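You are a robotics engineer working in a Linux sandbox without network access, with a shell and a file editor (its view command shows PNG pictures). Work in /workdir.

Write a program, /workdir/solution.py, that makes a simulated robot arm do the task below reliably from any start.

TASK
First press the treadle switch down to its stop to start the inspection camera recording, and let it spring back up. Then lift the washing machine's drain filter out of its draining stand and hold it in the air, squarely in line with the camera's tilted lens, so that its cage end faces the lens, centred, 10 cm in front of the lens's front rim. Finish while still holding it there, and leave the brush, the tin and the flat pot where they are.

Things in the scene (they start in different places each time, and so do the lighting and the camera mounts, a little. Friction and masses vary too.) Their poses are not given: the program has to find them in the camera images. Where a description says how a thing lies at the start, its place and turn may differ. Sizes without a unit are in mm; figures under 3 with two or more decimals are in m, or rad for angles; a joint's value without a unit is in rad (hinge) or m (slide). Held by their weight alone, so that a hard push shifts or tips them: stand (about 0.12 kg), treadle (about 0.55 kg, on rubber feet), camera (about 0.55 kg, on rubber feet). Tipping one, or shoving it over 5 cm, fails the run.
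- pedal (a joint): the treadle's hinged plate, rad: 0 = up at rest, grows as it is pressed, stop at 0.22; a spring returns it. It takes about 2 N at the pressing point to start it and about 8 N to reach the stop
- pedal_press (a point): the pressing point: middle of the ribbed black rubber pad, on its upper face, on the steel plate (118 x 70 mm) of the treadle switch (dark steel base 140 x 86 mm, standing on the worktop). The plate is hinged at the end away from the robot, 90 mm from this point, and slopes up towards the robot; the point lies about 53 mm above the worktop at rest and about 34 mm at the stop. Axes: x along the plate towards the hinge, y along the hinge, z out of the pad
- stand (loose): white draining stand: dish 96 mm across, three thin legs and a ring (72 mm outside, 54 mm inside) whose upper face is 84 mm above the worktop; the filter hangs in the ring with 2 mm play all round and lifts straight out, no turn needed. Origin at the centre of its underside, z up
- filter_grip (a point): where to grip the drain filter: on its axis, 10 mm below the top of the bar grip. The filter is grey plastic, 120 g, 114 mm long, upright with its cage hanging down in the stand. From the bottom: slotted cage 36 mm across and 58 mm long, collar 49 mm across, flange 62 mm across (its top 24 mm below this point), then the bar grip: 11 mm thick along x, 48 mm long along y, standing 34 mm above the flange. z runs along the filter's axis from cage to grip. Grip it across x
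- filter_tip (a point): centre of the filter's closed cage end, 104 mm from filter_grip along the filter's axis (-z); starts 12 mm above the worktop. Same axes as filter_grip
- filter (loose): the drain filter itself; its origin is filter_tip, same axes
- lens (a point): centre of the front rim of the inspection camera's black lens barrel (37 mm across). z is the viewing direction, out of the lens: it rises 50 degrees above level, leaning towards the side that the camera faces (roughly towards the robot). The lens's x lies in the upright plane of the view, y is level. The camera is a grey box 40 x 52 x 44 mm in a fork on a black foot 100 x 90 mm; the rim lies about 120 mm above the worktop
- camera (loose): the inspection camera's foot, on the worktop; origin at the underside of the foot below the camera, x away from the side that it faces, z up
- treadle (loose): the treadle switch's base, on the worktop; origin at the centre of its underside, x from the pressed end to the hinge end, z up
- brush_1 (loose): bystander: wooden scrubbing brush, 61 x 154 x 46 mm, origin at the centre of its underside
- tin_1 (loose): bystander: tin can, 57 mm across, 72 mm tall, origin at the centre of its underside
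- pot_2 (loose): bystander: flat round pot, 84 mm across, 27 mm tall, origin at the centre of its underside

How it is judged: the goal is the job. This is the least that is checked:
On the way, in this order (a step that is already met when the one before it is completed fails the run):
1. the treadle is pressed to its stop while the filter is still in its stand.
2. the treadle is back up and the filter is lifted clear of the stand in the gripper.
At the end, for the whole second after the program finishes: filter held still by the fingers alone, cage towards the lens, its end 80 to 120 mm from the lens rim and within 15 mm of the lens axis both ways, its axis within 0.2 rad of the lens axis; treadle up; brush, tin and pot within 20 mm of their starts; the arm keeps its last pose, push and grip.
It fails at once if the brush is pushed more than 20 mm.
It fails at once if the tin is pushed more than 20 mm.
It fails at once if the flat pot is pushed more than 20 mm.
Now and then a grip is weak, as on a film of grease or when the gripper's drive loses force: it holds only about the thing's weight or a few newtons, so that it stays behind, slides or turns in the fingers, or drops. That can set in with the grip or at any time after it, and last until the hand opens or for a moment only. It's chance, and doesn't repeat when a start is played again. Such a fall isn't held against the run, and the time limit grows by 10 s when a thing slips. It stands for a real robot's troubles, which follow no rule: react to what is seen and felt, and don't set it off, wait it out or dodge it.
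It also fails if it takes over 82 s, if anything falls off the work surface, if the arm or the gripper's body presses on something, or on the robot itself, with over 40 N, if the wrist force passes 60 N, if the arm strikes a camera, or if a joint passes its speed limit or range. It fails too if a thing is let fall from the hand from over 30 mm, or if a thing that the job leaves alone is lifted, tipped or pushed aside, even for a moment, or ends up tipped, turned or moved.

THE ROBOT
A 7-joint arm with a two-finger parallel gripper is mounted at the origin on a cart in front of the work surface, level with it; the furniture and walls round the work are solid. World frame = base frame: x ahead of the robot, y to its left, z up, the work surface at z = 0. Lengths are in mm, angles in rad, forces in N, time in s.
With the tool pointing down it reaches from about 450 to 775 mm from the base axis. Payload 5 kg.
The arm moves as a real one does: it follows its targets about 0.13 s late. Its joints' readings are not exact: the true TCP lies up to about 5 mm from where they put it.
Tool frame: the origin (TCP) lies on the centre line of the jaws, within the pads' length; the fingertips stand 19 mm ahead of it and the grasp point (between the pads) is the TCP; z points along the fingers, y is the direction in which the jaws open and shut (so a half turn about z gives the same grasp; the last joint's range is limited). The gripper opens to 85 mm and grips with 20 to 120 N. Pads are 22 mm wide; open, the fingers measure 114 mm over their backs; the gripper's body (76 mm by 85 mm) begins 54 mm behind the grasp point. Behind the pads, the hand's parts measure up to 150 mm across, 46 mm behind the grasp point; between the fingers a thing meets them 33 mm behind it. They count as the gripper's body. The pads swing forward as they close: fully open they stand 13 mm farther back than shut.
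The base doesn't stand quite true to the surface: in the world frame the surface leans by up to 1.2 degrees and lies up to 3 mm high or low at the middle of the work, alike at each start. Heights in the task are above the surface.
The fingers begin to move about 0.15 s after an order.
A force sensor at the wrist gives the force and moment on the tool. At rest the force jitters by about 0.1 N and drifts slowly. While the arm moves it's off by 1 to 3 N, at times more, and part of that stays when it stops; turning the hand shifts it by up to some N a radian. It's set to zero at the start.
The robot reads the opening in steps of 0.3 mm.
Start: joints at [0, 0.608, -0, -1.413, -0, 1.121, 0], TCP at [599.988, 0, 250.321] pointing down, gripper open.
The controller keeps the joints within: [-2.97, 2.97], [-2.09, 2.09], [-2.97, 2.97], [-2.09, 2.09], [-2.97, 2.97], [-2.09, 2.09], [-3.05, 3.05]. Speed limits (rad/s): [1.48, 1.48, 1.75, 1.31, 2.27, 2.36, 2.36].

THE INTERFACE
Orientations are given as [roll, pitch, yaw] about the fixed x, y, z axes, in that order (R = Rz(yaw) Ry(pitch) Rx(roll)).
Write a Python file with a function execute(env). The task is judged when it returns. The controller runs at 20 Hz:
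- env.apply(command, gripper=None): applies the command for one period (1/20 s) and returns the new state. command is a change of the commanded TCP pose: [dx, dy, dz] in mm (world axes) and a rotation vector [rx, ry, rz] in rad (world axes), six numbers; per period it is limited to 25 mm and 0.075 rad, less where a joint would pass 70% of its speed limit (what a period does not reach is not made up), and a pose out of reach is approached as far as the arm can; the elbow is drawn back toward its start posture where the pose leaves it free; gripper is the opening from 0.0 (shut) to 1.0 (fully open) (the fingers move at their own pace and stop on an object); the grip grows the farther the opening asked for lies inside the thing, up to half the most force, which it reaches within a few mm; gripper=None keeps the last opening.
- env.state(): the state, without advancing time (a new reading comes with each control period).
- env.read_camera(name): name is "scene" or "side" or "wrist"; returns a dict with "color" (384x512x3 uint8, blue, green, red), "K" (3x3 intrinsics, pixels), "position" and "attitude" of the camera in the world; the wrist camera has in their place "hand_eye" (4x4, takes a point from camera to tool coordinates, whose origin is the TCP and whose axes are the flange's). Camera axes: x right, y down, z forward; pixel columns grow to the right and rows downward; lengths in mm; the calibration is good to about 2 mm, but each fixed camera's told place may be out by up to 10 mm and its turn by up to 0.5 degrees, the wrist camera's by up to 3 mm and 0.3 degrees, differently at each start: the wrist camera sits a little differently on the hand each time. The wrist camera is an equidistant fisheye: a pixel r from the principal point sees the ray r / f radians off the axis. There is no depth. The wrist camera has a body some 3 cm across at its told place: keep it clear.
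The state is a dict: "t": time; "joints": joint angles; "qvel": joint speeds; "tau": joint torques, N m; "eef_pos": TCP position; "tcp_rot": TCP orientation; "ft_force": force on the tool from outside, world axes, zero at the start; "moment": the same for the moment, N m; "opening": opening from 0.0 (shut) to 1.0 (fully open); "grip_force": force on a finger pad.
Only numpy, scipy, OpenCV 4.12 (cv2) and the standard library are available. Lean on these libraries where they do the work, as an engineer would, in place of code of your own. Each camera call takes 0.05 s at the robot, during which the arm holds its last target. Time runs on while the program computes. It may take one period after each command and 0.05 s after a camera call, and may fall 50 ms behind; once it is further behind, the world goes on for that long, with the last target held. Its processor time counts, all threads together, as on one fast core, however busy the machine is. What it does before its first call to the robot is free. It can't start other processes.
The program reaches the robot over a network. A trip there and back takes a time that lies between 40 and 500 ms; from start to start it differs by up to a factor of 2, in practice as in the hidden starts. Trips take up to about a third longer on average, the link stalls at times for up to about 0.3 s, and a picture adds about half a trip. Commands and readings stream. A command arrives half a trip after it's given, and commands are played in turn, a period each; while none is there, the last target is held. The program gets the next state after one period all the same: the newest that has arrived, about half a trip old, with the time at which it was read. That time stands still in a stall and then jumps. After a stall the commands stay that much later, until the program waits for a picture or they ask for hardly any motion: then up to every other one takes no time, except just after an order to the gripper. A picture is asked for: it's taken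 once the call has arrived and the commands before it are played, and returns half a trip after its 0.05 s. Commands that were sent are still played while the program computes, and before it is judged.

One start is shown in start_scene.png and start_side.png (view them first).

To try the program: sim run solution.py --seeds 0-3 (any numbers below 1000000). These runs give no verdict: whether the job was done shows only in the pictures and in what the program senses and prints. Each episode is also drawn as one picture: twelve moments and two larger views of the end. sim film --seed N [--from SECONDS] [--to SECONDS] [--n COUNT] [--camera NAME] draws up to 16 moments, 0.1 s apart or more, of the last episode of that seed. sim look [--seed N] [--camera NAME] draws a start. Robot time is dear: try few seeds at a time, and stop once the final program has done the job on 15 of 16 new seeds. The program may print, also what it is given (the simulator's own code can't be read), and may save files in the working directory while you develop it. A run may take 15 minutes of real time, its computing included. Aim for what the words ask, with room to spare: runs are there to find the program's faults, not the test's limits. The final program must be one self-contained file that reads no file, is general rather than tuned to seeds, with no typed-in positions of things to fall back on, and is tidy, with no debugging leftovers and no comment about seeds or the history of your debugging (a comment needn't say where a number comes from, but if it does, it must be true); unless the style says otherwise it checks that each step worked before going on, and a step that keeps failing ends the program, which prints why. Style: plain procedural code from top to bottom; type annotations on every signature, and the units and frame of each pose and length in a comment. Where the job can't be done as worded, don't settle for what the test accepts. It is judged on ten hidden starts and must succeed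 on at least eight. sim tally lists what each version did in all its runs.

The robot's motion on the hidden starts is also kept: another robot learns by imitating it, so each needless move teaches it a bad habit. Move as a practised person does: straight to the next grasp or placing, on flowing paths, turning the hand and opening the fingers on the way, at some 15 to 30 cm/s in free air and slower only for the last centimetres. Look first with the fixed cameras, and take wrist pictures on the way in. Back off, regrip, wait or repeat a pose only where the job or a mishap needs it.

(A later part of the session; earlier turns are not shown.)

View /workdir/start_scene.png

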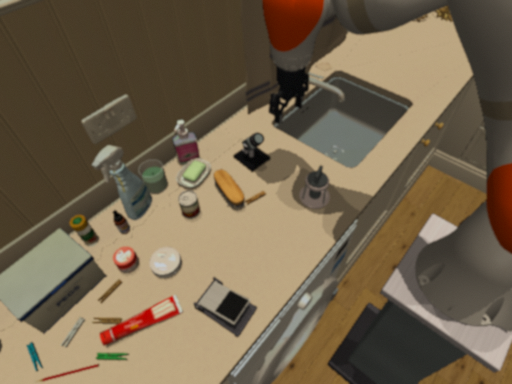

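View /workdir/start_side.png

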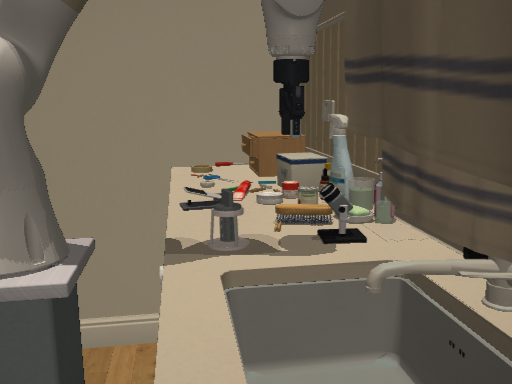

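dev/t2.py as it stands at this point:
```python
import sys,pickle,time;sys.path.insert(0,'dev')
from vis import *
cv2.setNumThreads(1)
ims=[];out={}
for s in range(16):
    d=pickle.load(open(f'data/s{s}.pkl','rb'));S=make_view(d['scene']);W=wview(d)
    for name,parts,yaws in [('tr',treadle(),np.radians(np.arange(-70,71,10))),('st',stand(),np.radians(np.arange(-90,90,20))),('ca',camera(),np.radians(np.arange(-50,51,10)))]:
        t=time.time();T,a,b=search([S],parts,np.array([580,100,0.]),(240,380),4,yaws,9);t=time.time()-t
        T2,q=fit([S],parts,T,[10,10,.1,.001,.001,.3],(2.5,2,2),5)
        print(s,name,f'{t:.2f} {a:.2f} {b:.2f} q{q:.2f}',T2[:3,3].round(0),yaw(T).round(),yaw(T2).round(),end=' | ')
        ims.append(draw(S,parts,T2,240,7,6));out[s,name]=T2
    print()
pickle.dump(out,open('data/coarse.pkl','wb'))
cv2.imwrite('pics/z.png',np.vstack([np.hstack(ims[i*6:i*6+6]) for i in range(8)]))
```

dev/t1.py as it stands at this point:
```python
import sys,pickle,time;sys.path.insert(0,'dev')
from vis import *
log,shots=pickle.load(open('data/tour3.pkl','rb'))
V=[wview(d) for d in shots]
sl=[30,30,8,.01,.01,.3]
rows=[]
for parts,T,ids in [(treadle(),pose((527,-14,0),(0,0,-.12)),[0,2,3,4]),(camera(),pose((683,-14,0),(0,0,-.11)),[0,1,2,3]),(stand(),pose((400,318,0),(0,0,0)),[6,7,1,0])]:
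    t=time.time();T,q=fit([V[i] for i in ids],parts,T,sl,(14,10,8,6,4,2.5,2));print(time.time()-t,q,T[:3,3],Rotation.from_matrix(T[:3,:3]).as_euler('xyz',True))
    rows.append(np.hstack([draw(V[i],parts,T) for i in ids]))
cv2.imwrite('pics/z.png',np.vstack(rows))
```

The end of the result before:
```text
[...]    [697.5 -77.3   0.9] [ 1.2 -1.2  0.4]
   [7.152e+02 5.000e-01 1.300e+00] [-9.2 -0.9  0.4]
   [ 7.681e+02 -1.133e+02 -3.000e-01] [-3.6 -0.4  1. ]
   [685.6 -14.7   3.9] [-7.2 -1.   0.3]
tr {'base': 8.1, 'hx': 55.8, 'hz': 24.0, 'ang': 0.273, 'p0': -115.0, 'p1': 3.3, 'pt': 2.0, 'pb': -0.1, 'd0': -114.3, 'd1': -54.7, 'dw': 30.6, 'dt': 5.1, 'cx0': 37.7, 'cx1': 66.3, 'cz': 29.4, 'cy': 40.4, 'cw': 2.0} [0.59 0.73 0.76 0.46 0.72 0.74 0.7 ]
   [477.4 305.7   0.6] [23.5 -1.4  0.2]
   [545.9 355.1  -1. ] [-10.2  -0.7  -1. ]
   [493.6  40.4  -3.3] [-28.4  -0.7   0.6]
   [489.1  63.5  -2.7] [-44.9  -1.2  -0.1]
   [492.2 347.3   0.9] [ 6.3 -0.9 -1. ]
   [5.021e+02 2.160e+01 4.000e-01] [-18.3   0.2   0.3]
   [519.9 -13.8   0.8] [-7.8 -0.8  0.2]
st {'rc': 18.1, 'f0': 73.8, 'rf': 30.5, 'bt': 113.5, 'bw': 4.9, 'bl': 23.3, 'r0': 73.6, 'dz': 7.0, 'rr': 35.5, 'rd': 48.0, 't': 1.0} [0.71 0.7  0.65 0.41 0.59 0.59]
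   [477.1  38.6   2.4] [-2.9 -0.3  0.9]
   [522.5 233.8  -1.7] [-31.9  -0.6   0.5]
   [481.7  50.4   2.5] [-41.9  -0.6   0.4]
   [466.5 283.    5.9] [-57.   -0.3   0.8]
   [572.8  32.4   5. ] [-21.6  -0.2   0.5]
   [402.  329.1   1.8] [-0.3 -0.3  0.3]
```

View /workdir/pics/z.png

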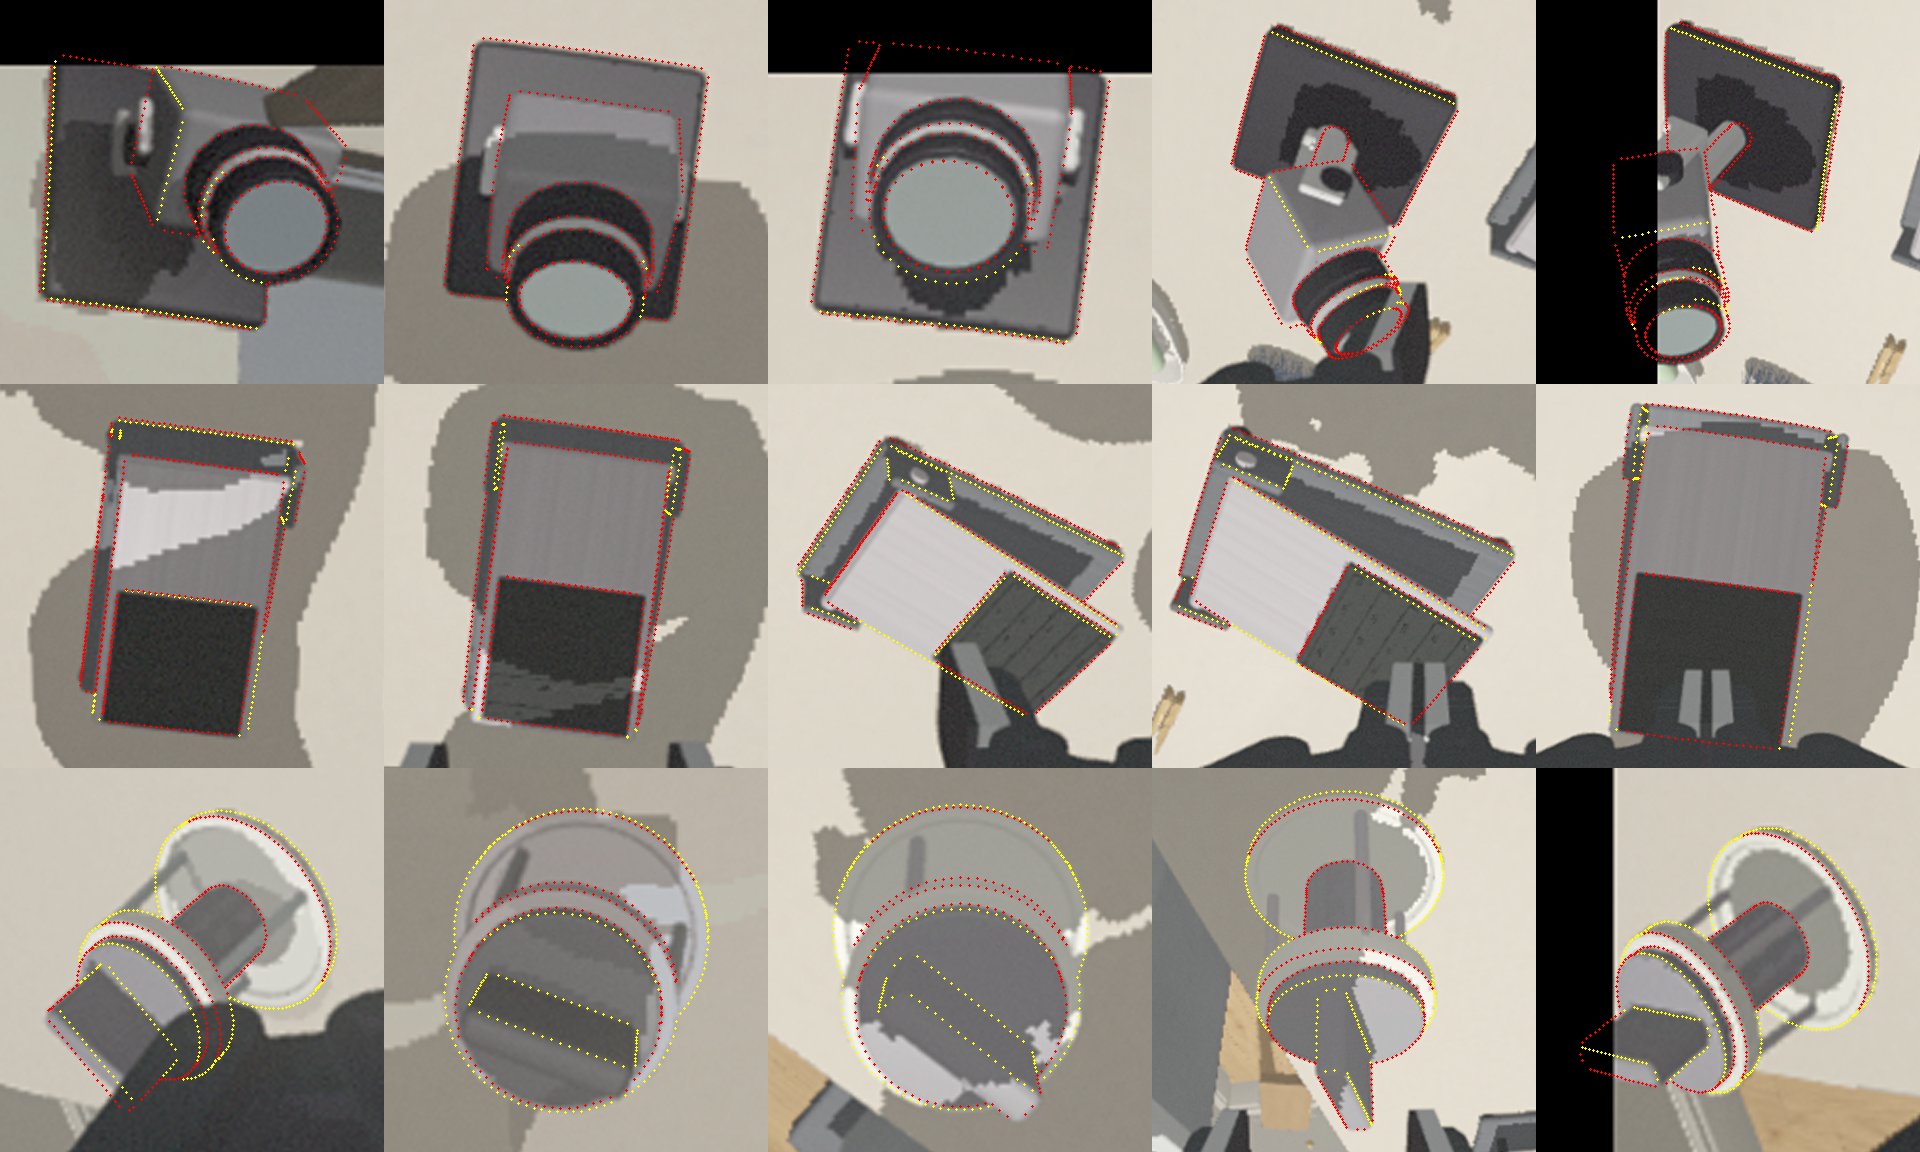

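```bash
cd /workdir; cat > solution.py <<'E'
"""Press the treadle, then show the drain filter's cage end to the inspection camera.

Lengths are in mm, angles in rad, forces in N, times in s. A pose is a 4x4 matrix that takes
points from a thing's own frame to the world frame, unless its comment names another frame.
Things are found by matching the edges of box-and-cylinder models to the pictures.
"""
from dataclasses import dataclass
from typing import Any, NamedTuple, Sequence

import cv2
import numpy as np
from scipy.ndimage import convolve1d
from scipy.spatial.transform import Rotation

Array = np.ndarray
Numbers = Sequence[float] | Array


class StepFailed(Exception):
    """A step keeps failing; the message says why."""


# ---------------------------------------------------------------- poses

def pose(position: Numbers = (0, 0, 0), rotvec: Numbers = (0, 0, 0)) -> Array:
    """Pose from a position (mm) and a rotation vector (rad), both in the parent frame."""
    matrix = np.eye(4)
    matrix[:3, :3] = cv2.Rodrigues(np.array(rotvec, float))[0]
    matrix[:3, 3] = position
    return matrix


def pose_rpy(position: Numbers, rpy: Numbers) -> Array:
    """Pose from a position (mm) and roll, pitch, yaw (rad), both in the parent frame."""
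    return pose(position, Rotation.from_euler("xyz", rpy).as_rotvec())


def carry(frame: Array, points: Array) -> Array:
    """Points (mm) given in `frame`, expressed in its parent frame."""
    return points @ frame[:3, :3].T + frame[:3, 3]


def offset(start: Array, end: Array) -> Array:
    """Shift (mm) and rotation vector (rad) from one pose to another, in their parent's axes."""
    turn = Rotation.from_matrix(end[:3, :3] @ start[:3, :3].T).as_rotvec()
    return np.r_[end[:3, 3] - start[:3, 3], turn]


def moved(start: Array, change: Numbers) -> Array:
    """The pose after a shift (mm) and a rotation vector (rad) in its parent's axes."""
    end = pose(start[:3, 3] + change[:3], change[3:])
    end[:3, :3] = end[:3, :3] @ start[:3, :3]
    return end


def raised(start: Array, height: float) -> Array:
    """The pose shifted up the world's z by `height` (mm)."""
    return pose((0, 0, height)) @ start


def heading(frame: Array) -> float:
    """Direction (rad) of a pose's x axis about the world's z."""
    return float(np.arctan2(frame[1, 0], frame[0, 0]))


def unit(vectors: Array) -> Array:
    return vectors / (np.linalg.norm(vectors, axis=-1, keepdims=True) + 1e-12)


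# ---------------------------------------------------------------- models of the things

class Part(NamedTuple):
    round: bool  # cylinder along z, or else a box
    frame: Array  # pose of its centre in the thing's frame
    half: Array  # half sizes, mm, own frame
    tone: float  # 0 black to 1 white


def box(frame: Array, x: Numbers, y: Numbers, z: Numbers, tone: float) -> Part:
    """Box that spans the ranges x, y, z (mm) of `frame`, a pose in the thing's frame."""
    spans = np.array([x, y, z], float)
    return Part(False, frame @ pose(spans.mean(1)), np.ptp(spans, axis=1) / 2, tone)


def cylinder(frame: Array, radius: float, z: Numbers, tone: float) -> Part:
    """Cylinder (mm) on the z axis of `frame`, a pose in the thing's frame."""
    return box(frame, (-radius, radius), (-radius, radius), z, tone)._replace(round=True)


def filter_parts(tip: Array) -> list[Part]:
    """Cage, collar, flange and bar grip (mm), with the filter's origin at the pose `tip`."""
    return [cylinder(tip, 18, (0.5, 58), 0.3), cylinder(tip, 24.5, (58, 73), 0.3),
            cylinder(tip, 31, (73, 80), 0.3), box(tip, (-5.2, 5.2), (-23.6, 23.6), (80, 113.6), 0.3)]


ORIGIN = np.eye(4)
WORKTOP_TONE = 0.7
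PLATE = pose((56, 0, 24), (0, 0.273, 0))  # hinge of the plate at rest, treadle frame
LENS = pose((-36.6, 0, 119), (0, -np.radians(40), 0))  # lens rim, inspection camera's frame
SEAT = pose((0, 0, 12))  # filter's origin when it hangs in the ring, stand frame

# All sizes in mm, in the frame named first.
TREADLE = [box(ORIGIN, (-70, 70), (-43, 43), (2, 8), 0.17),
           box(ORIGIN, (38, 66), (-42, -38), (8, 30), 0.17),
           box(ORIGIN, (38, 66), (38, 42), (8, 30), 0.17),
           box(PLATE, (-115, 3), (-35, 35), (-0.5, 2), 0.55),
           box(PLATE, (-114.5, -54.5), (-31, 31), (2, 5), 0.06)]
CAMERA = [box(ORIGIN, (-50, 50), (-45, 45), (2, 9.5), 0.1),
          cylinder(ORIGIN, 7, (9.5, 48), 0.55),
          box(LENS, (-19.5, 19.5), (-25.5, 25.5), (-69, -26), 0.33),
          cylinder(LENS, 20.5, (-26, -12.5), 0.06),
          cylinder(LENS, 19.5, (-12.5, -9), 0.6),
          cylinder(LENS, 18.5, (-9, -0.3), 0.06),
          cylinder(LENS, 15, (-0.3, 0), 0.45)]
FILTER = filter_parts(ORIGIN)
STAND = [cylinder(ORIGIN, 48, (0, 7), 0.85), cylinder(ORIGIN, 36, (74, 84), 0.85)]
LOADED_STAND = STAND + filter_parts(SEAT)


# ---------------------------------------------------------------- pictures

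class View(NamedTuple):
    frame: Array  # camera pose
    K: Array  # intrinsics, pixels
    fisheye: bool
    slope: Array  # brightness gradient per pixel, relative to the brightness nearby
    clear: Array  # 1 where the robot's own hand is not in the way


def make_view(shot: dict[str, Any], state: dict[str, Any]) -> View:
    """Prepare a picture, taken with the arm in `state`, for edge matching."""
    grey = cv2.cvtColor(shot["color"], cv2.COLOR_BGR2GRAY).astype(np.float32)
    sharp, level = cv2.GaussianBlur(grey, (0, 0), 0.7), cv2.blur(grey, (11, 11)) + 25
    slope = np.dstack([cv2.Sobel(sharp, -1, dx, 1 - dx, scale=1 / 8) / level for dx in (1, 0)])
    clear = np.ones(grey.shape, np.uint8)
    if "hand_eye" not in shot:
        return View(pose_rpy(shot["position"], shot["attitude"]), shot["K"], False, slope, clear)
    pad = 85 * state["opening"]  # pixels from the picture's middle to a finger pad
    half_hand = np.array([(pad - 6, 226), (pad + 28, 226), (pad + 50, 262), (pad + 100, 266),
                          (257, 325), (257, 384), (0, 384), (0, 316), (pad - 6, 316)])
    for side in (-1, 1):
        cv2.fillPoly(clear, [np.int32(half_hand * (side, 1) + (255, 0))], 0)
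    frame = pose_rpy(state["eef_pos"], state["tcp_rot"]) @ shot["hand_eye"]
    return View(frame, shot["K"], True, slope * clear[..., None], clear)


def project(view: View, points: Array) -> Array:
    """Pixels of world points (mm)."""
    local = (points - view.frame[:3, 3]) @ view.frame[:3, :3]
    if view.fisheye:
        aside = np.hypot(local[..., 0], local[..., 1]) + 1e-9
        scale = np.arctan2(aside, local[..., 2]) / aside
    else:
        scale = 1 / np.maximum(local[..., 2], 1.0)
    return local[..., :2] * (scale * view.K[0, 0])[..., None] + view.K[:2, 2]


def rays(view: View, pixels: Array) -> Array:
    """Unit directions of pixels, world axes."""
    xy = (pixels - view.K[:2, 2]) / view.K[0, 0]
    aside = np.linalg.norm(xy, axis=1) + 1e-9
    ahead = aside / np.tan(aside) if view.fisheye else np.ones(len(xy))
    return unit(np.c_[xy, ahead]) @ view.frame[:3, :3].T


def sample(image: Array, pixels: Array) -> Array:
    """The image's values at a two-dimensional array of pixels, zero outside it."""
    return cv2.remap(image, pixels.astype(np.float32), None, cv2.INTER_LINEAR)


# ---------------------------------------------------------------- matching models to pictures

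class Edges(NamedTuple):
    points: Array  # mm, thing's frame
    normals: Array  # in the picture, towards the side that should be brighter
    weights: Array
    signed: Array  # whether the tones differ enough to say which side is brighter


def first_hits(parts: list[Part], eye: Array, directions: Array) -> tuple[Array, Array]:
    """Range (mm) and index (-1: none) of the part that each ray meets first; thing's frame."""
    ranges, index = np.full(len(directions), np.inf), np.full(len(directions), -1)
    for i, part in enumerate(parts):
        start = ((eye - part.frame[:3, 3]) @ part.frame[:3, :3])[:, None]
        along = part.frame[:3, :3].T @ directions.T + 1e-12
        wall = np.sign(along) * part.half[:, None]
        enter, leave = (-wall - start) / along, (wall - start) / along
        if part.round:
            a, b = (along[:2] ** 2).sum(0), (along[:2] * start[:2]).sum(0)
            root = np.sqrt(np.maximum(b * b - a * ((start[:2] ** 2).sum() - part.half[0] ** 2), 0))
            enter[:2], leave[:2] = (-b - root) / a, (-b + root) / a
        enter = enter.max(0)
        hit = (enter < leave.min(0)) & (enter < ranges)
        ranges[hit], index[hit] = enter[hit], i
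    return ranges, index


def spread(half_length: float, gap: float) -> Array:
    """Places about `gap` apart (mm) along a line that is centred on zero."""
    count = max(1, int(2 * half_length / gap))
    return ((np.arange(count) + 0.5) * 2 / count - 1) * half_length


def outline(part: Part, eye: Array, gap: float) -> tuple[Array, Array]:
    """Points `gap` mm apart on a part's edges as seen from `eye`, and tangents; thing's frame."""
    points, tangents = [], []
    if part.round:
        radius, height = part.half[1:]
        angle = spread(np.pi * radius, gap) / radius
        x, y = np.cos(angle), np.sin(angle)
        for z in (-height, height) if height > 1 else (height,):
            points.append(np.c_[radius * x, radius * y, np.full(len(x), z)])
            tangents.append(np.c_[-y, x, 0 * x])
        ex, ey, _ = (eye - part.frame[:3, 3]) @ part.frame[:3, :3]
        if np.hypot(ex, ey) > radius and height > 1:
            up = np.outer(spread(height, gap), (0, 0, 1))
            for side in (-1, 1):
                graze = np.arctan2(ey, ex) + side * np.arccos(radius / np.hypot(ex, ey))
                points.append(up + (radius * np.cos(graze), radius * np.sin(graze), 0))
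                tangents.append(0 * up + (0, 0, 1))
    else:
        axes = np.eye(3)
        for k in np.flatnonzero(part.half > 4):
            line = np.outer(spread(part.half[k] - 2, gap), axes[k])
            for a, b in ((1, 1), (1, -1), (-1, 1), (-1, -1)):
                points.append(line + (a * axes[k - 1] + b * axes[k - 2]) * part.half)
                tangents.append(0 * line + axes[k])
    return carry(part.frame, np.vstack(points)), np.vstack(tangents) @ part.frame[:3, :3].T


def visible_edges(view: View, parts: list[Part], where: Array, gap: float) -> Edges:
    """Edge points, `gap` mm apart, that the view would show of a thing at the pose `where`."""
    eye = carry(np.linalg.inv(where), view.frame[:3, 3])  # mm, thing's frame
    outlines = [outline(part, eye, gap) for part in parts]
    points, tangents = (np.vstack(column) for column in zip(*outlines))
    owner = np.repeat(np.arange(len(parts)), [len(own) for own, _ in outlines])
    pixels = project(view, carry(where, points))
    normals = unit(project(view, carry(where, points + tangents)) - pixels)[:, ::-1] * (1, -1)
    beside = rays(view, np.vstack([pixels + 0.3 * normals, pixels - 0.3 * normals])) @ where[:3, :3]
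    ranges, index = (found.reshape(2, -1) for found in first_hits(parts, eye, beside))
    tones = np.log(np.array([part.tone for part in parts] + [WORKTOP_TONE]) + 0.1)[index]
    contrast = tones[0] - tones[1]
    normals[contrast < 0] *= -1
    shown = (index == owner).any(0) & (ranges > 0.997 * np.linalg.norm(points - eye, axis=1)).any(0)
    contrast = np.abs(contrast[shown])
    return Edges(points[shown], normals[shown], np.clip(contrast / 0.6, 0.3, 1), contrast > 0.3)


def search(view: View, parts: list[Part], plane: Array, span: Numbers, step: float,
           turns: list[Array]) -> Array:
    """Pose at which a model's edges best follow the picture's.

    Each of `turns` (poses in the frame `plane`) is slid over that frame's x and y, up to `span`
    (mm) each way on a grid of `step` (mm).
    """
    blur = 0.5 * step * view.K[0, 0] / np.linalg.norm(plane[:3, 3] - view.frame[:3, 3])  # pixels
    gx, gy = cv2.split(cv2.GaussianBlur(view.slope, (0, 0), blur))
    size = cv2.magnitude(gx, gy) + 1e-6
    strength = size / (size + 0.03 / max(1.0, blur))
    gx, gy = gx / size, gy / size
    field = cv2.merge([strength * wave for wave in (gx, gy, gx * gx - gy * gy, 2 * gx * gy)])

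    models = [visible_edges(view, parts, plane @ turn, max(2 * step, 5)) for turn in turns]
    cells = [np.rint(carry(turn, edges.points) / step).astype(int) for turn, edges in zip(turns, models)]
    low, high = np.vstack(cells).min(0), np.vstack(cells).max(0)
    nx, ny = (int(extent / step) for extent in span)
    x, y = np.meshgrid(np.arange(low[0] - nx, high[0] + nx + 1), np.arange(low[1] - ny, high[1] + ny + 1))
    floor = carry(plane, step * np.dstack([x, y, 0 * x]))  # grid points, mm, world
    layers = {k: cv2.split(sample(field, project(view, floor + k * step * plane[:3, 2])))
              for k in np.unique(np.vstack(cells)[:, 2]).tolist()}

    scores = np.zeros((len(turns), 2 * ny + 1, 2 * nx + 1), np.float32)
    for score, edges, cell in zip(scores, models, cells):
        a, b = edges.normals.T
        wanted = np.c_[a * edges.signed, b * edges.signed, a * a - b * b, 2 * a * b]
        wanted *= (edges.weights / edges.weights.sum())[:, None]
        for (i, j, k), factors in zip((cell - low * (1, 1, 0)).tolist(), wanted.tolist()):
            for layer, factor in zip(layers[k], factors):
                if factor:
                    cv2.scaleAdd(layer[j:j + 2 * ny + 1, i:i + 2 * nx + 1], factor, score, score)
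    best, j, i = np.unravel_index(scores.argmax(), scores.shape)
    search.scores = scores
    return plane @ pose((step * (i - nx), step * (j - ny), 0)) @ turns[best]


def edge_offsets(view: View, edges: Edges, pixels: Array, reach: float) -> tuple[Array, Array]:
    """Distance (pixels) along each normal to the likeliest edge in the picture, and its strength."""
    steps = np.arange(-reach - 0.5, reach + 0.6, 0.5)
    normals = edges.normals[:, None]
    slope = (sample(view.slope, pixels[:, None] + steps[:, None] * normals) * normals).sum(2)
    size = np.abs(slope)
    inner = size[:, 1:-1]
    merit = inner / (inner + 0.03) * ((inner >= size[:, :-2]) & (inner > size[:, 2:]) & (inner > 0.007))
    merit *= np.where(edges.signed[:, None] & (slope[:, 1:-1] < 0), 0.25, 1)
    rows, peak = np.arange(len(pixels)), (merit / (1 + (steps[1:-1] / reach) ** 2)).argmax(1)
    before, at, after = (size[rows, peak + k] for k in range(3))
    between = np.clip(0.25 * (before - after) / np.minimum(before - 2 * at + after, -1e-9), -0.25, 0.25)
    return steps[peak + 1] + between, merit[rows, peak]


def refine(view: View, parts: list[Part], guess: Array, slack: Numbers) -> tuple[Array, float]:
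    """Pose that fits the picture's edges, and the share of the model's edges that are found.

    `slack` says how far `guess` may be out: along (mm) and about (rad) each of its own axes.
    """
    prior = np.array(slack, float) ** -2
    change, where, found = np.zeros(6), guess, 0.0
    nudges = [pose(tiny[:3], tiny[3:]) for tiny in 1e-3 * np.eye(6)]
    for reach in (6.0, 4.0, 2.5, 2.0) if view.fisheye else (2.5, 2.0, 2.0):  # pixels
        edges = visible_edges(view, parts, where, 3.0)
        pixels = project(view, carry(where, edges.points))
        weights = edges.weights * sample(view.clear, pixels[None])[0]
        misses, strength = edge_offsets(view, edges, pixels, reach)
        jacobian = 1e3 * np.array([((project(view, carry(where @ nudge, edges.points)) - pixels)
                                    * edges.normals).sum(1) for nudge in nudges])
        update = np.zeros(6)
        for width in np.geomspace(reach, max(0.6, reach / 4), 6):
            trusted = jacobian * (0.4 * weights * strength / (1 + ((misses - update @ jacobian) / width) ** 2) ** 2)
            update = np.linalg.solve(trusted @ jacobian.T + np.diag(prior), trusted @ misses - prior * change)
        change += update
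        where = guess @ pose(change[:3], change[3:])
        on_edge = (np.abs(misses - update @ jacobian) < 1) & (strength > 0.24)
        found = float(weights @ on_edge / max(weights.sum(), 0.5 * edges.weights.sum()))
    return where, found


def spins(limit: float, count: int) -> list[Array]:
    """Poses turned about z by angles from -limit to limit (rad)."""
    return [pose(rotvec=(0, 0, angle)) for angle in np.linspace(-limit, limit, count)]


STANDING = (10, 10, 6, 0.015, 0.015, 0.2)  # slack (mm, rad) of a thing that stands on the worktop
WORK_AREA = pose((580, 100, 0))  # middle of the stretch of worktop that the arm reaches
WORK_SPAN = (250, 420)  # its half sizes along world x and y, mm
E
cat > dev/util.py <<'E'
import sys,pickle,time;sys.path.insert(0,'/workdir')
from solution import *
import solution as S
def draw(v,color,parts,T,size=480,gap=3.,pad=12,txt=''):
    e=visible_edges(v,parts,T,gap);uv=project(v,carry(T,e.points))
    c=(uv.min(0)+uv.max(0))/2;s=size/((uv.max(0)-uv.min(0)).max()+2*pad)
    M=np.array([[s,0,size/2-s*c[0]],[0,s,size/2-s*c[1]]])
    im=cv2.warpAffine((255*(color/255.)**.7).astype(np.uint8),M,(size,size),flags=cv2.INTER_CUBIC)
    for q,k in zip(uv@M[:,:2].T+M[:,2],e.signed): cv2.circle(im,(int(round(q[0])),int(round(q[1]))),1,(0,0,255) if k else (0,255,255),-1)
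    cv2.putText(im,txt,(3,14),0,.5,(255,0,0),1)
    return im
def tile(ims,n):
    ims=ims+[0*ims[0]]*(-len(ims)%n);return np.vstack([np.hstack(ims[i:i+n]) for i in range(0,len(ims),n)])
def yaw(T): return round(np.degrees(heading(T)),1)
def margin(step):
    s=search.scores.max(0);j,i=np.unravel_index(s.argmax(),s.shape);a=s.max();r=int(40/step);s[max(0,j-r):j+r,max(0,i-r):i+r]=-1;return f'{a:.2f}/{s.max():.2f}'
E
cat > dev/t3.py <<'E'
from util import *
cv2.setNumThreads(1)
ims=[]
for s in range(16):
    d=pickle.load(open(f'data/s{s}.pkl','rb'));V=make_view(d['scene'],d['state']);W=make_view(d['wrist'],d['state'])
    t=time.time()
    T=search(V,TREADLE,WORK_AREA,WORK_SPAN,4,spins(1.2,13));m1=margin(4);T,q=refine(V,TREADLE,T,(10,10,.1,.001,.001,.2))
    t1=time.time()
    A=search(V,LOADED_STAND[:-1],WORK_AREA,WORK_SPAN,4,[ORIGIN]);m2=margin(4)
    A=search(V,LOADED_STAND,A,(6,6),1.5,spins(1.48,18));y0=yaw(A);A,qa=refine(V,LOADED_STAND,A,(10,10,.1,.001,.001,.2))
    t2=time.time()
    C=search(W,CAMERA,pose((680,0,0)),(150,200),4,spins(.7,9));m3=margin(4);C,qc=refine(W,CAMERA,C,STANDING)
    t3=time.time()
    print(s,f'{t1-t:.2f} {t2-t1:.2f} {t3-t2:.2f}',m1,round(q,2),T[:2,3].round(),yaw(T),'|',m2,round(qa,2),A[:2,3].round(),y0,yaw(A),'|',m3,round(qc,2),C[:3,3].round(1),yaw(C))
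    ims+=[draw(V,d['scene']['color'],LOADED_STAND,A,240,7,6),draw(W,d['wrist']['color'],CAMERA,C,240,4,6)]
cv2.imwrite('pics/z.png',tile(ims,8))
E
OPENBLAS_NUM_THREADS=1 python dev/t3.py
```

View /workdir/pics/z.png

```text
Traceback (most recent call last):
  File "/workdir/dev/t3.py", line 12, in <module>
    C=search(W,CAMERA,pose((680,0,0)),(150,200),4,spins(.7,9));m3=margin(4);C,qc=refine(W,CAMERA,C,STANDING)
  File "/workdir/solution.py", line 280, in search
    cv2.scaleAdd(layer[j:j + 2 * ny + 1, i:i + 2 * nx + 1], factor, score, score)
    ~~~~~~~~~~~~^^^^^^^^^^^^^^^^^^^^^^^^^^^^^^^^^^^^^^^^^^^^^^^^^^^^^^^^^^^^^^^^^
cv2.error: OpenCV(4.12.0) /io/opencv/modules/core/src/matmul.dispatch.cpp:645: error: (-215:Assertion failed) type == _src2.type() in function 'scaleAdd'
```

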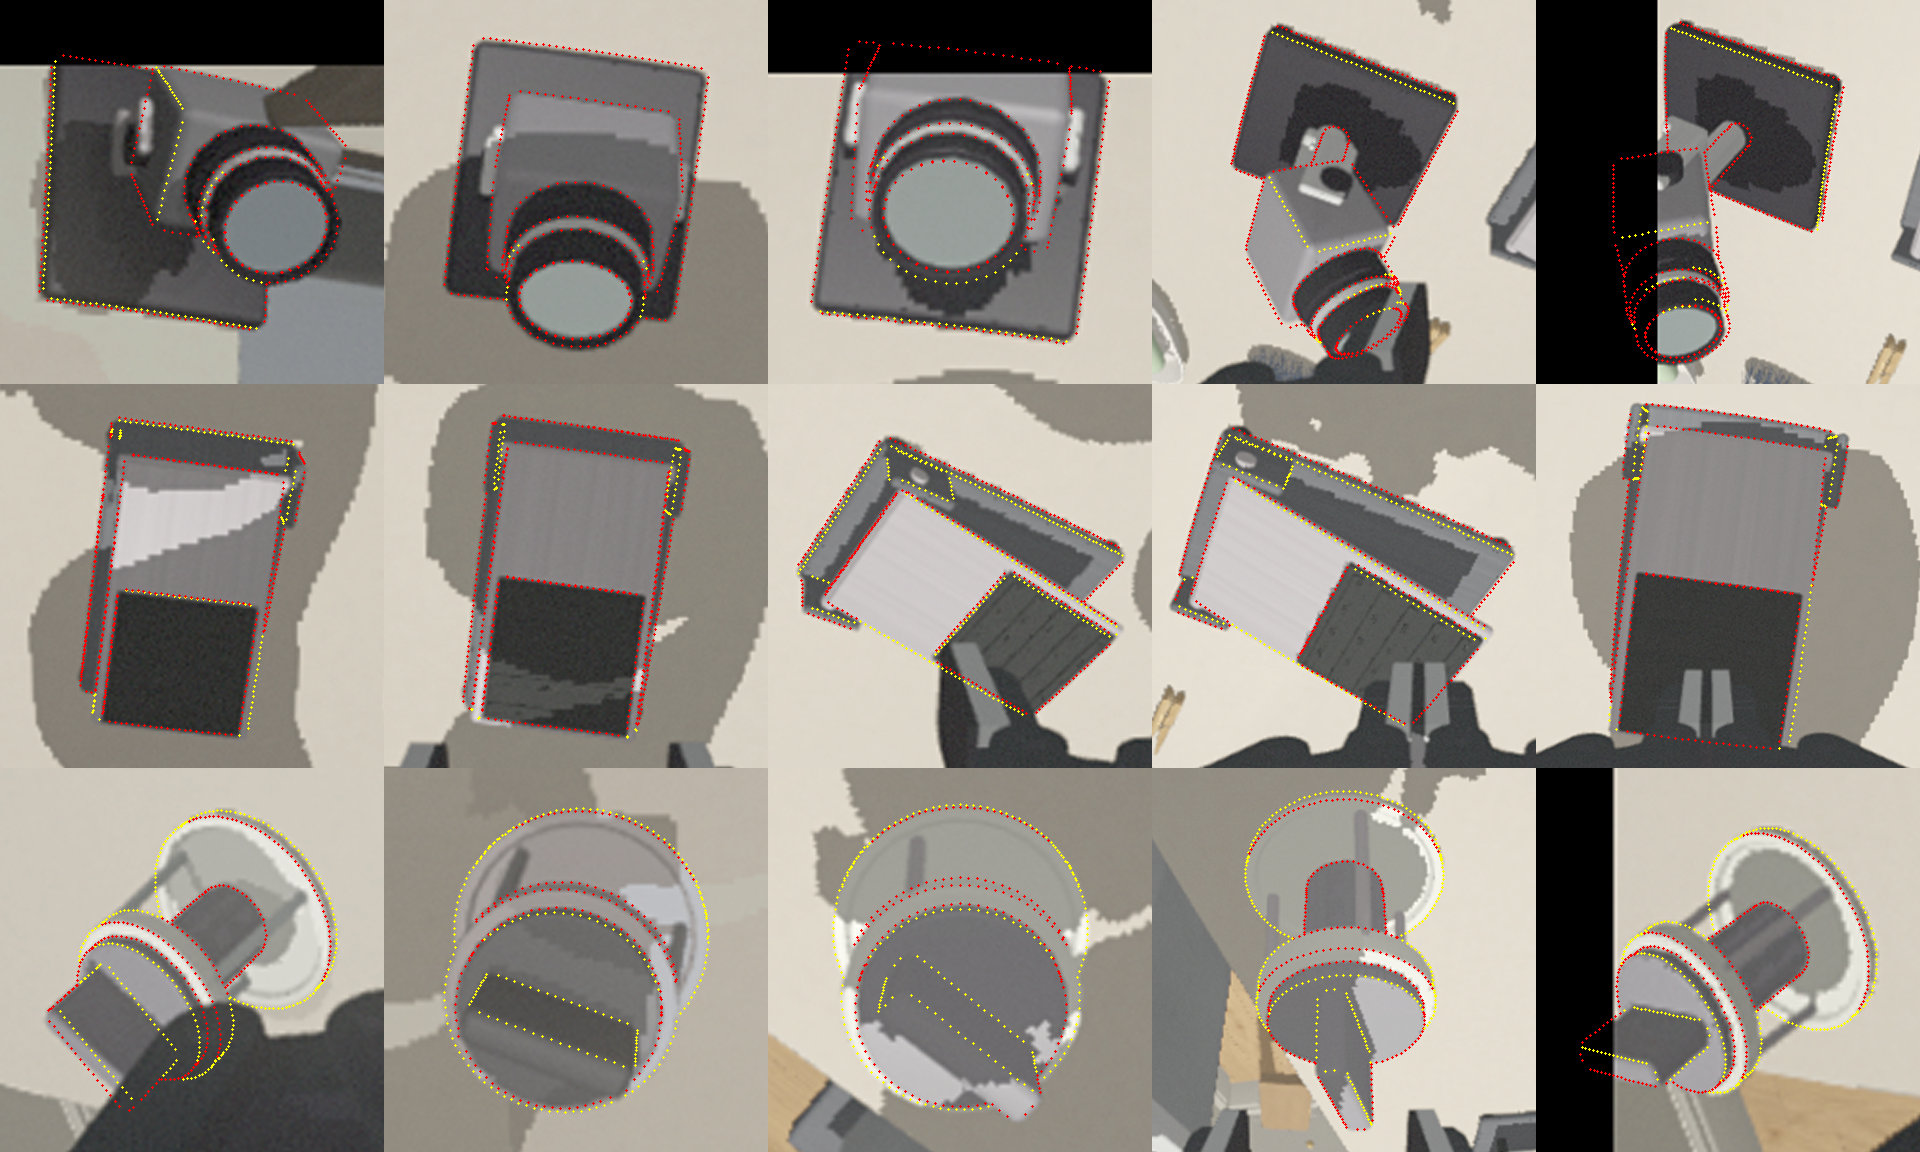

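```bash
cd /workdir; sed -i 's/    blur = 0.5 \* step \* view.K\[0, 0\] \/ np.linalg.norm(plane\[:3, 3\] - view.frame\[:3, 3\])  # pixels/    blur = float(0.5 * step * view.K[0, 0] \/ np.linalg.norm(plane[:3, 3] - view.frame[:3, 3]))  # pixels/' solution.py; OPENBLAS_NUM_THREADS=1 python dev/t3.py
```

View /workdir/pics/z.png

```text
0 0.08 0.05 0.03 1.16/0.51 0.87 [439. 337.] 25.2 | 0.90/0.58 0.58 [469.  34.] -15.0 -9.5 | 0.93/0.28 0.85 [710.5 -70.6   0. ] 13.0
1 0.08 0.06 0.03 1.25/0.42 0.78 [483. 304.] 22.9 | 0.78/0.55 0.75 [455.  87.] 5.0 12.7 | 0.81/0.26 0.82 [ 737.9 -109.1    1.8] 15.0
2 0.08 0.06 0.04 1.06/0.58 0.72 [543. 362.] -11.1 | 0.89/0.68 0.65 [425. 192.] -34.9 -35.2 | 1.03/0.27 0.87 [728.2  29.6   1.2] 16.1
3 0.07 0.06 0.04 1.05/0.63 0.73 [522. -13.] -9.5 | 0.70/0.61 0.71 [404. 326.] -5.0 -0.0 | 1.04/0.42 0.85 [685.  -14.6   1.7] -7.2
4 0.07 0.05 0.04 1.00/0.53 0.8 [491.  37.] -28.7 | 0.82/0.52 0.51 [520. 227.] -44.9 -45.2 | 1.12/0.39 0.82 [689.8 -42.8  -2.2] -9.2
5 0.07 0.05 0.03 1.12/0.63 0.81 [493.  60.] -45.2 | 0.78/0.65 0.54 [417. 398.] -15.0 -17.2 | 0.81/0.30 0.81 [764.4 -78.1  -1.7] -3.3
6 0.07 0.06 0.04 1.11/0.54 0.8 [463. 254.] -25.8 | 0.89/0.53 0.74 [491.  49.] -64.8 -64.2 | 0.85/0.28 0.86 [734.9  68.7   2.8] -15.5
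7 0.08 0.05 0.04 1.07/0.48 0.75 [476. 245.] 14.5 | 0.75/0.59 0.62 [476. 443.] -34.9 -32.8 | 1.01/0.33 0.85 [667.5 -63.4  -0. ] 17.6
8 0.08 0.05 0.04 1.02/0.54 0.77 [503. 340.] 5.1 | 0.73/0.57 0.68 [457. 193.] -15.0 -9.3 | 1.15/0.32 0.86 [697.1  32.1   0.9] -8.4
9 0.07 0.05 0.04 1.10/0.47 0.78 [446. 132.] 14.5 | 0.79/0.55 0.62 [510. 365.] -24.9 -25.2 | 0.92/0.27 0.86 [693.5 -31.    2.6] -6.1
10 0.07 0.06 0.04 1.16/0.52 0.76 [470. 361.] -1.3 | 0.99/0.52 0.8 [461. 113.] -15.0 -14.3 | 1.03/0.32 0.84 [724.4  10.4  -1.1] -12.0
11 0.08 0.06 0.04 1.00/0.54 0.77 [452. 249.] -44.3 | 0.99/0.48 0.58 [426.  -6.] -15.0 -11.1 | 1.00/0.36 0.85 [689.  -44.8  -0.8] 5.9
12 0.08 0.06 0.04 1.10/0.50 0.74 [449. 150.] 5.3 | 0.92/0.52 0.53 [472. 293.] -34.9 -35.6 | 1.03/0.26 0.8 [597.6  40.6   0.9] -1.1
13 0.08 0.06 0.04 1.01/0.57 0.81 [497.  22.] -19.6 | 0.90/0.52 0.72 [460. 283.] -44.9 -47.5 | 0.82/0.37 0.86 [697.3 -77.1   1.5] 1.3
14 0.07 0.05 0.04 0.95/0.41 0.78 [425. 187.] 6.7 | 0.67/0.53 0.68 [400. 394.] 15.0 22.6 | 0.99/0.26 0.84 [7.15e+02 5.00e-01 1.90e+00] -9.2
15 0.07 0.06 0.04 1.10/0.56 0.69 [423. 304.] -8.6 | 1.06/0.54 0.66 [562.  28.] -24.9 -22.0 | 0.72/0.29 0.77 [ 767.5 -112.8    1.6] -3.5
```

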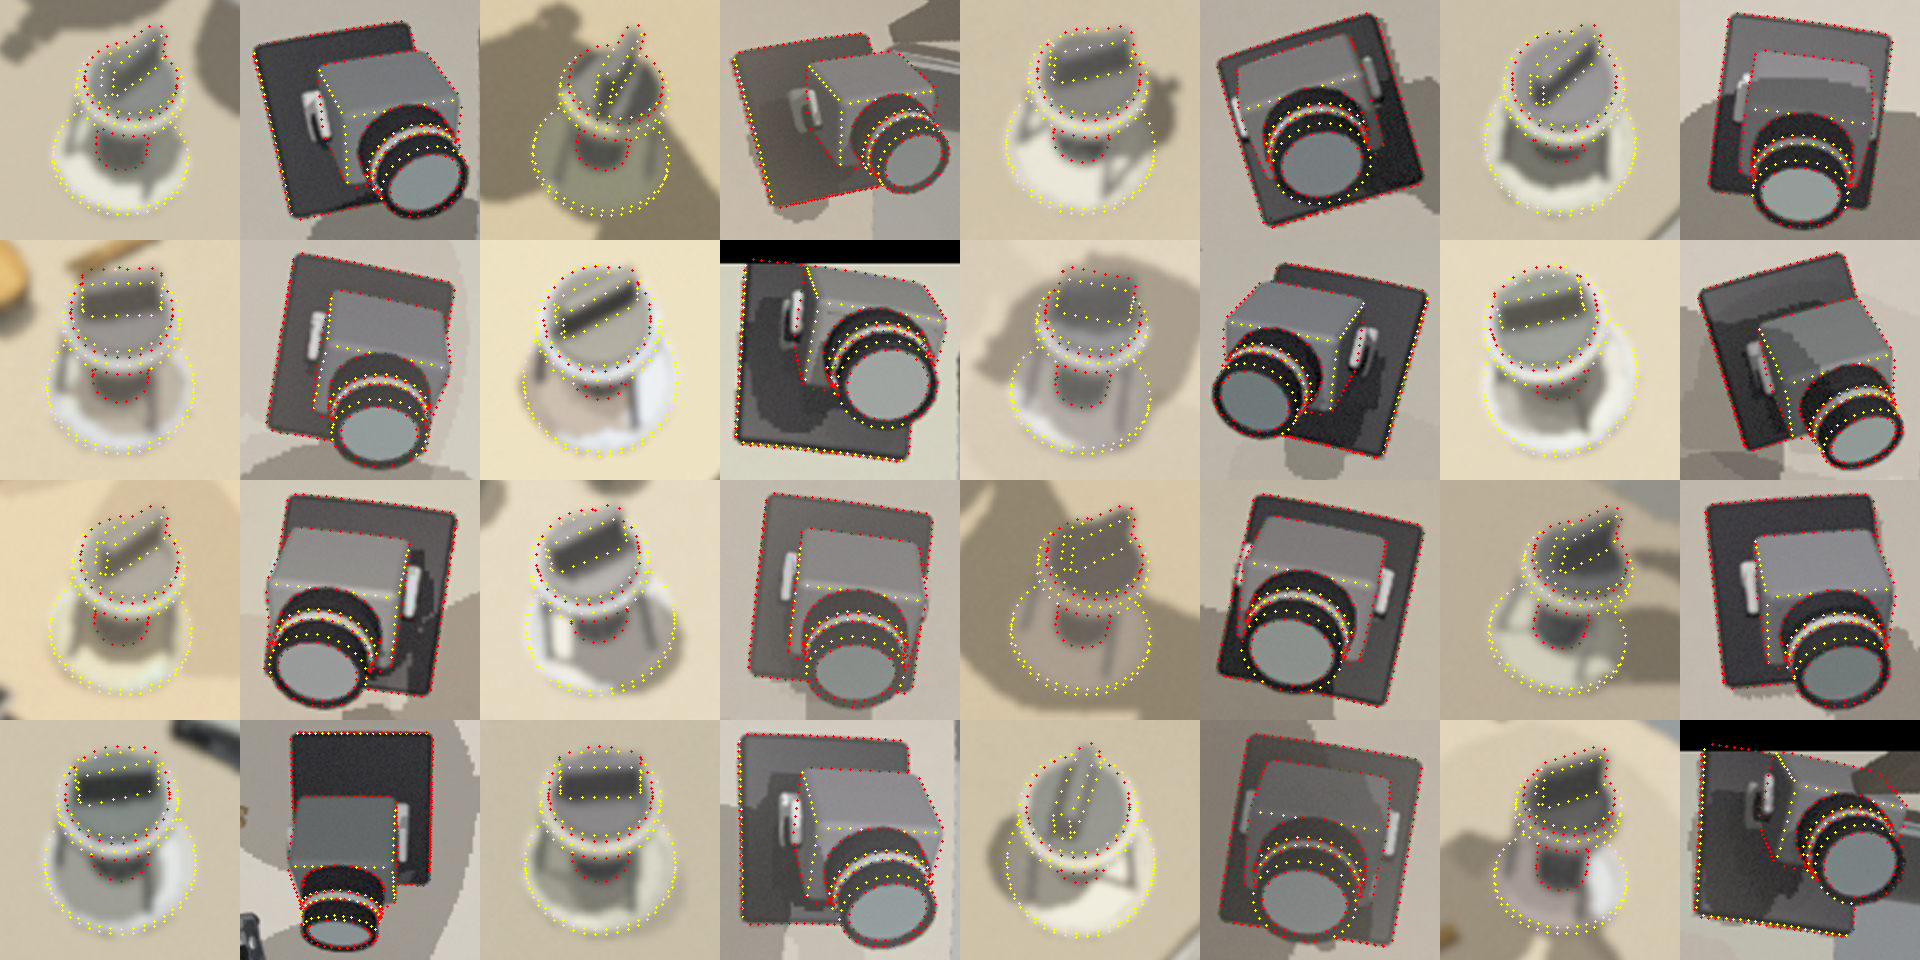

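```bash
cd /workdir; python - <<'E'
s=open('solution.py').read()
s=s.replace('''def search(view: View, parts: list[Part], plane: Array, span: Numbers, step: float,
           turns: list[Array]) -> Array:
    """Pose at which a model's edges best follow the picture's.

    Each of `turns` (poses in the frame `plane`) is slid over that frame's x and y, up to `span`
    (mm) each way on a grid of `step` (mm).
    """''','''def score_grid(view: View, parts: list[Part], plane: Array, span: Numbers, step: float,
               turns: list[Array]) -> Array:
    """How well a model's edges follow the picture's, indexed [turn, y, x].

    Each of `turns` (poses in the frame `plane`) is slid over that frame's x and y, up to `span`
    (mm) each way on a grid of `step` (mm).
    """''')
s=s.replace('''    best, j, i = np.unravel_index(scores.argmax(), scores.shape)
    search.scores = scores
    return plane @ pose((step * (i - nx), step * (j - ny), 0)) @ turns[best]
''','''    return scores


def search(view: View, parts: list[Part], plane: Array, span: Numbers, step: float,
           turns: list[Array], count: int = 1) -> list[Array]:
    """Poses of the `count` best places of `score_grid` that lie 30 mm or more apart, best first."""
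    scores = score_grid(view, parts, plane, span, step, turns)
    apart, places = int(30 / step), []
    for _ in range(count):
        turn, j, i = np.unravel_index(scores.argmax(), scores.shape)
        shift = step * np.array([i - scores.shape[2] // 2, j - scores.shape[1] // 2, 0])
        places.append(plane @ pose(shift) @ turns[turn])
        scores[:, max(0, j - apart):j + apart, max(0, i - apart):i + apart] = -np.inf
    return places
''')
s=s[:s.index('STANDING = (10')]+'''# ---------------------------------------------------------------- finding the things

WORK_AREA = pose((580, 100, 0))  # middle of the stretch of worktop that is searched
WORK_SPAN = (250, 420)  # its half sizes along world x and y, mm
STANDING = (10, 10, 6, 0.015, 0.015, 0.2)  # slack (mm, rad) of a thing that stands on the worktop
LEVEL = (10, 10, 0.1, 0.001, 0.001, 0.2)  # the same in a view too distant to tell height or lean
UPRIGHT = pose(rotvec=(np.pi / 2, 0, 0))  # turns a frame's x-y plane into its x-z plane
BAR_TURNS = spins(np.radians(85), 18)
SEEN = 0.45  # share of a model's edges that must be found


def find_treadle(scene: View) -> Array:
    """Rough pose of the treadle."""
    guess = search(scene, TREADLE, WORK_AREA, WORK_SPAN, 4, spins(1.2, 13))[0]
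    treadle, found = refine(scene, TREADLE, guess, LEVEL)
    if found < SEEN:
        raise StepFailed("the treadle is not to be seen")
    return treadle


def find_stand(scene: View, side: View) -> Array:
    """Rough pose of the stand with the filter in it, turned like the filter."""
    best_score, best = -np.inf, ORIGIN
    upright_turns = [UPRIGHT.T @ turn for turn in BAR_TURNS]
    places = search(scene, LOADED_STAND[:-1], WORK_AREA, WORK_SPAN, 4, [ORIGIN], count=4)
    for place in places:
        score = (score_grid(scene, LOADED_STAND[:-1], place, (4, 4), 2, [ORIGIN]).max()
                 + score_grid(side, LOADED_STAND[:-1], place @ UPRIGHT, (36, 36), 2, [UPRIGHT.T]).max())
        print(round(float(score),2),end=' ')
        if score > best_score:
            best_score, best = score, place
    above = score_grid(scene, LOADED_STAND, best, (6, 6), 1.5, BAR_TURNS).max((1, 2))
    beside = score_grid(side, LOADED_STAND, best @ UPRIGHT, (36, 36), 2, upright_turns).max((1, 2))
    print([int(np.degrees(heading(BAR_TURNS[a.argmax()]))) for a in (above,beside,above+beside)])
    return best @ BAR_TURNS[(above + beside).argmax()]
'''
open('solution.py','w').write(s)
E
cat > dev/t3.py <<'E'
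from util import *
cv2.setNumThreads(1)
ims=[]
for s in range(16):
    d=pickle.load(open(f'data/s{s}.pkl','rb'));V=make_view(d['scene'],d['state']);W=make_view(d['side'],d['state'])
    t=time.time();A=find_stand(V,W);print(s,round(time.time()-t,2),A[:2,3])
    B=search(W,LOADED_STAND,A@UPRIGHT,(36,36),2,[UPRIGHT.T])[0]
    ims+=[draw(V,d['scene']['color'],LOADED_STAND,A,240,7,6),draw(W,d['side']['color'],LOADED_STAND,B,240,6,6)]
cv2.imwrite('pics/z.png',tile(ims,8))
E
OPENBLAS_NUM_THREADS=1 python dev/t3.py
```

View /workdir/pics/z.png

```text
1.83 1.22 0.88 0.92 [-14, -4, -4]
0 0.18 [468.  32.]
1.66 1.12 0.57 0.78 [5, 5, 5]
1 0.18 [456.  88.]
1.9 0.94 1.08 0.68 [-35, -25, -25]
2 0.18 [424. 192.]
1.72 0.98 1.34 0.82 [-4, 5, 5]
3 0.18 [404. 324.]
1.55 0.9 1.07 0.89 [-45, -35, -35]
4 0.18 [520. 228.]
1.7 1.07 1.06 0.66 [-14, 15, -14]
5 0.19 [416. 396.]
1.81 1.0 0.86 0.58 [-65, -35, -35]
6 0.19 [492.  48.]
1.63 1.24 1.18 0.93 [-35, 25, -35]
7 0.19 [476. 444.]
1.56 1.19 0.6 0.79 [-14, -4, -4]
8 0.19 [456. 192.]
1.74 0.9 0.97 1.0 [-25, -25, -25]
9 0.18 [508. 364.]
1.84 0.91 0.77 0.62 [-14, -14, -14]
10 0.19 [460. 112.]
1.81 0.86 0.61 0.76 [-14, -14, -14]
11 0.19 [428.  -8.]
1.68 1.03 0.86 0.59 [-35, -45, -35]
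12 0.18 [472. 292.]
1.7 0.87 0.83 0.91 [-45, -35, -35]
13 0.18 [460. 284.]
1.63 0.9 0.64 1.11 [25, 25, 25]
14 0.18 [400. 392.]
1.99 0.72 0.99 0.94 [-25, -25, -25]
15 0.19 [564.  28.]
```

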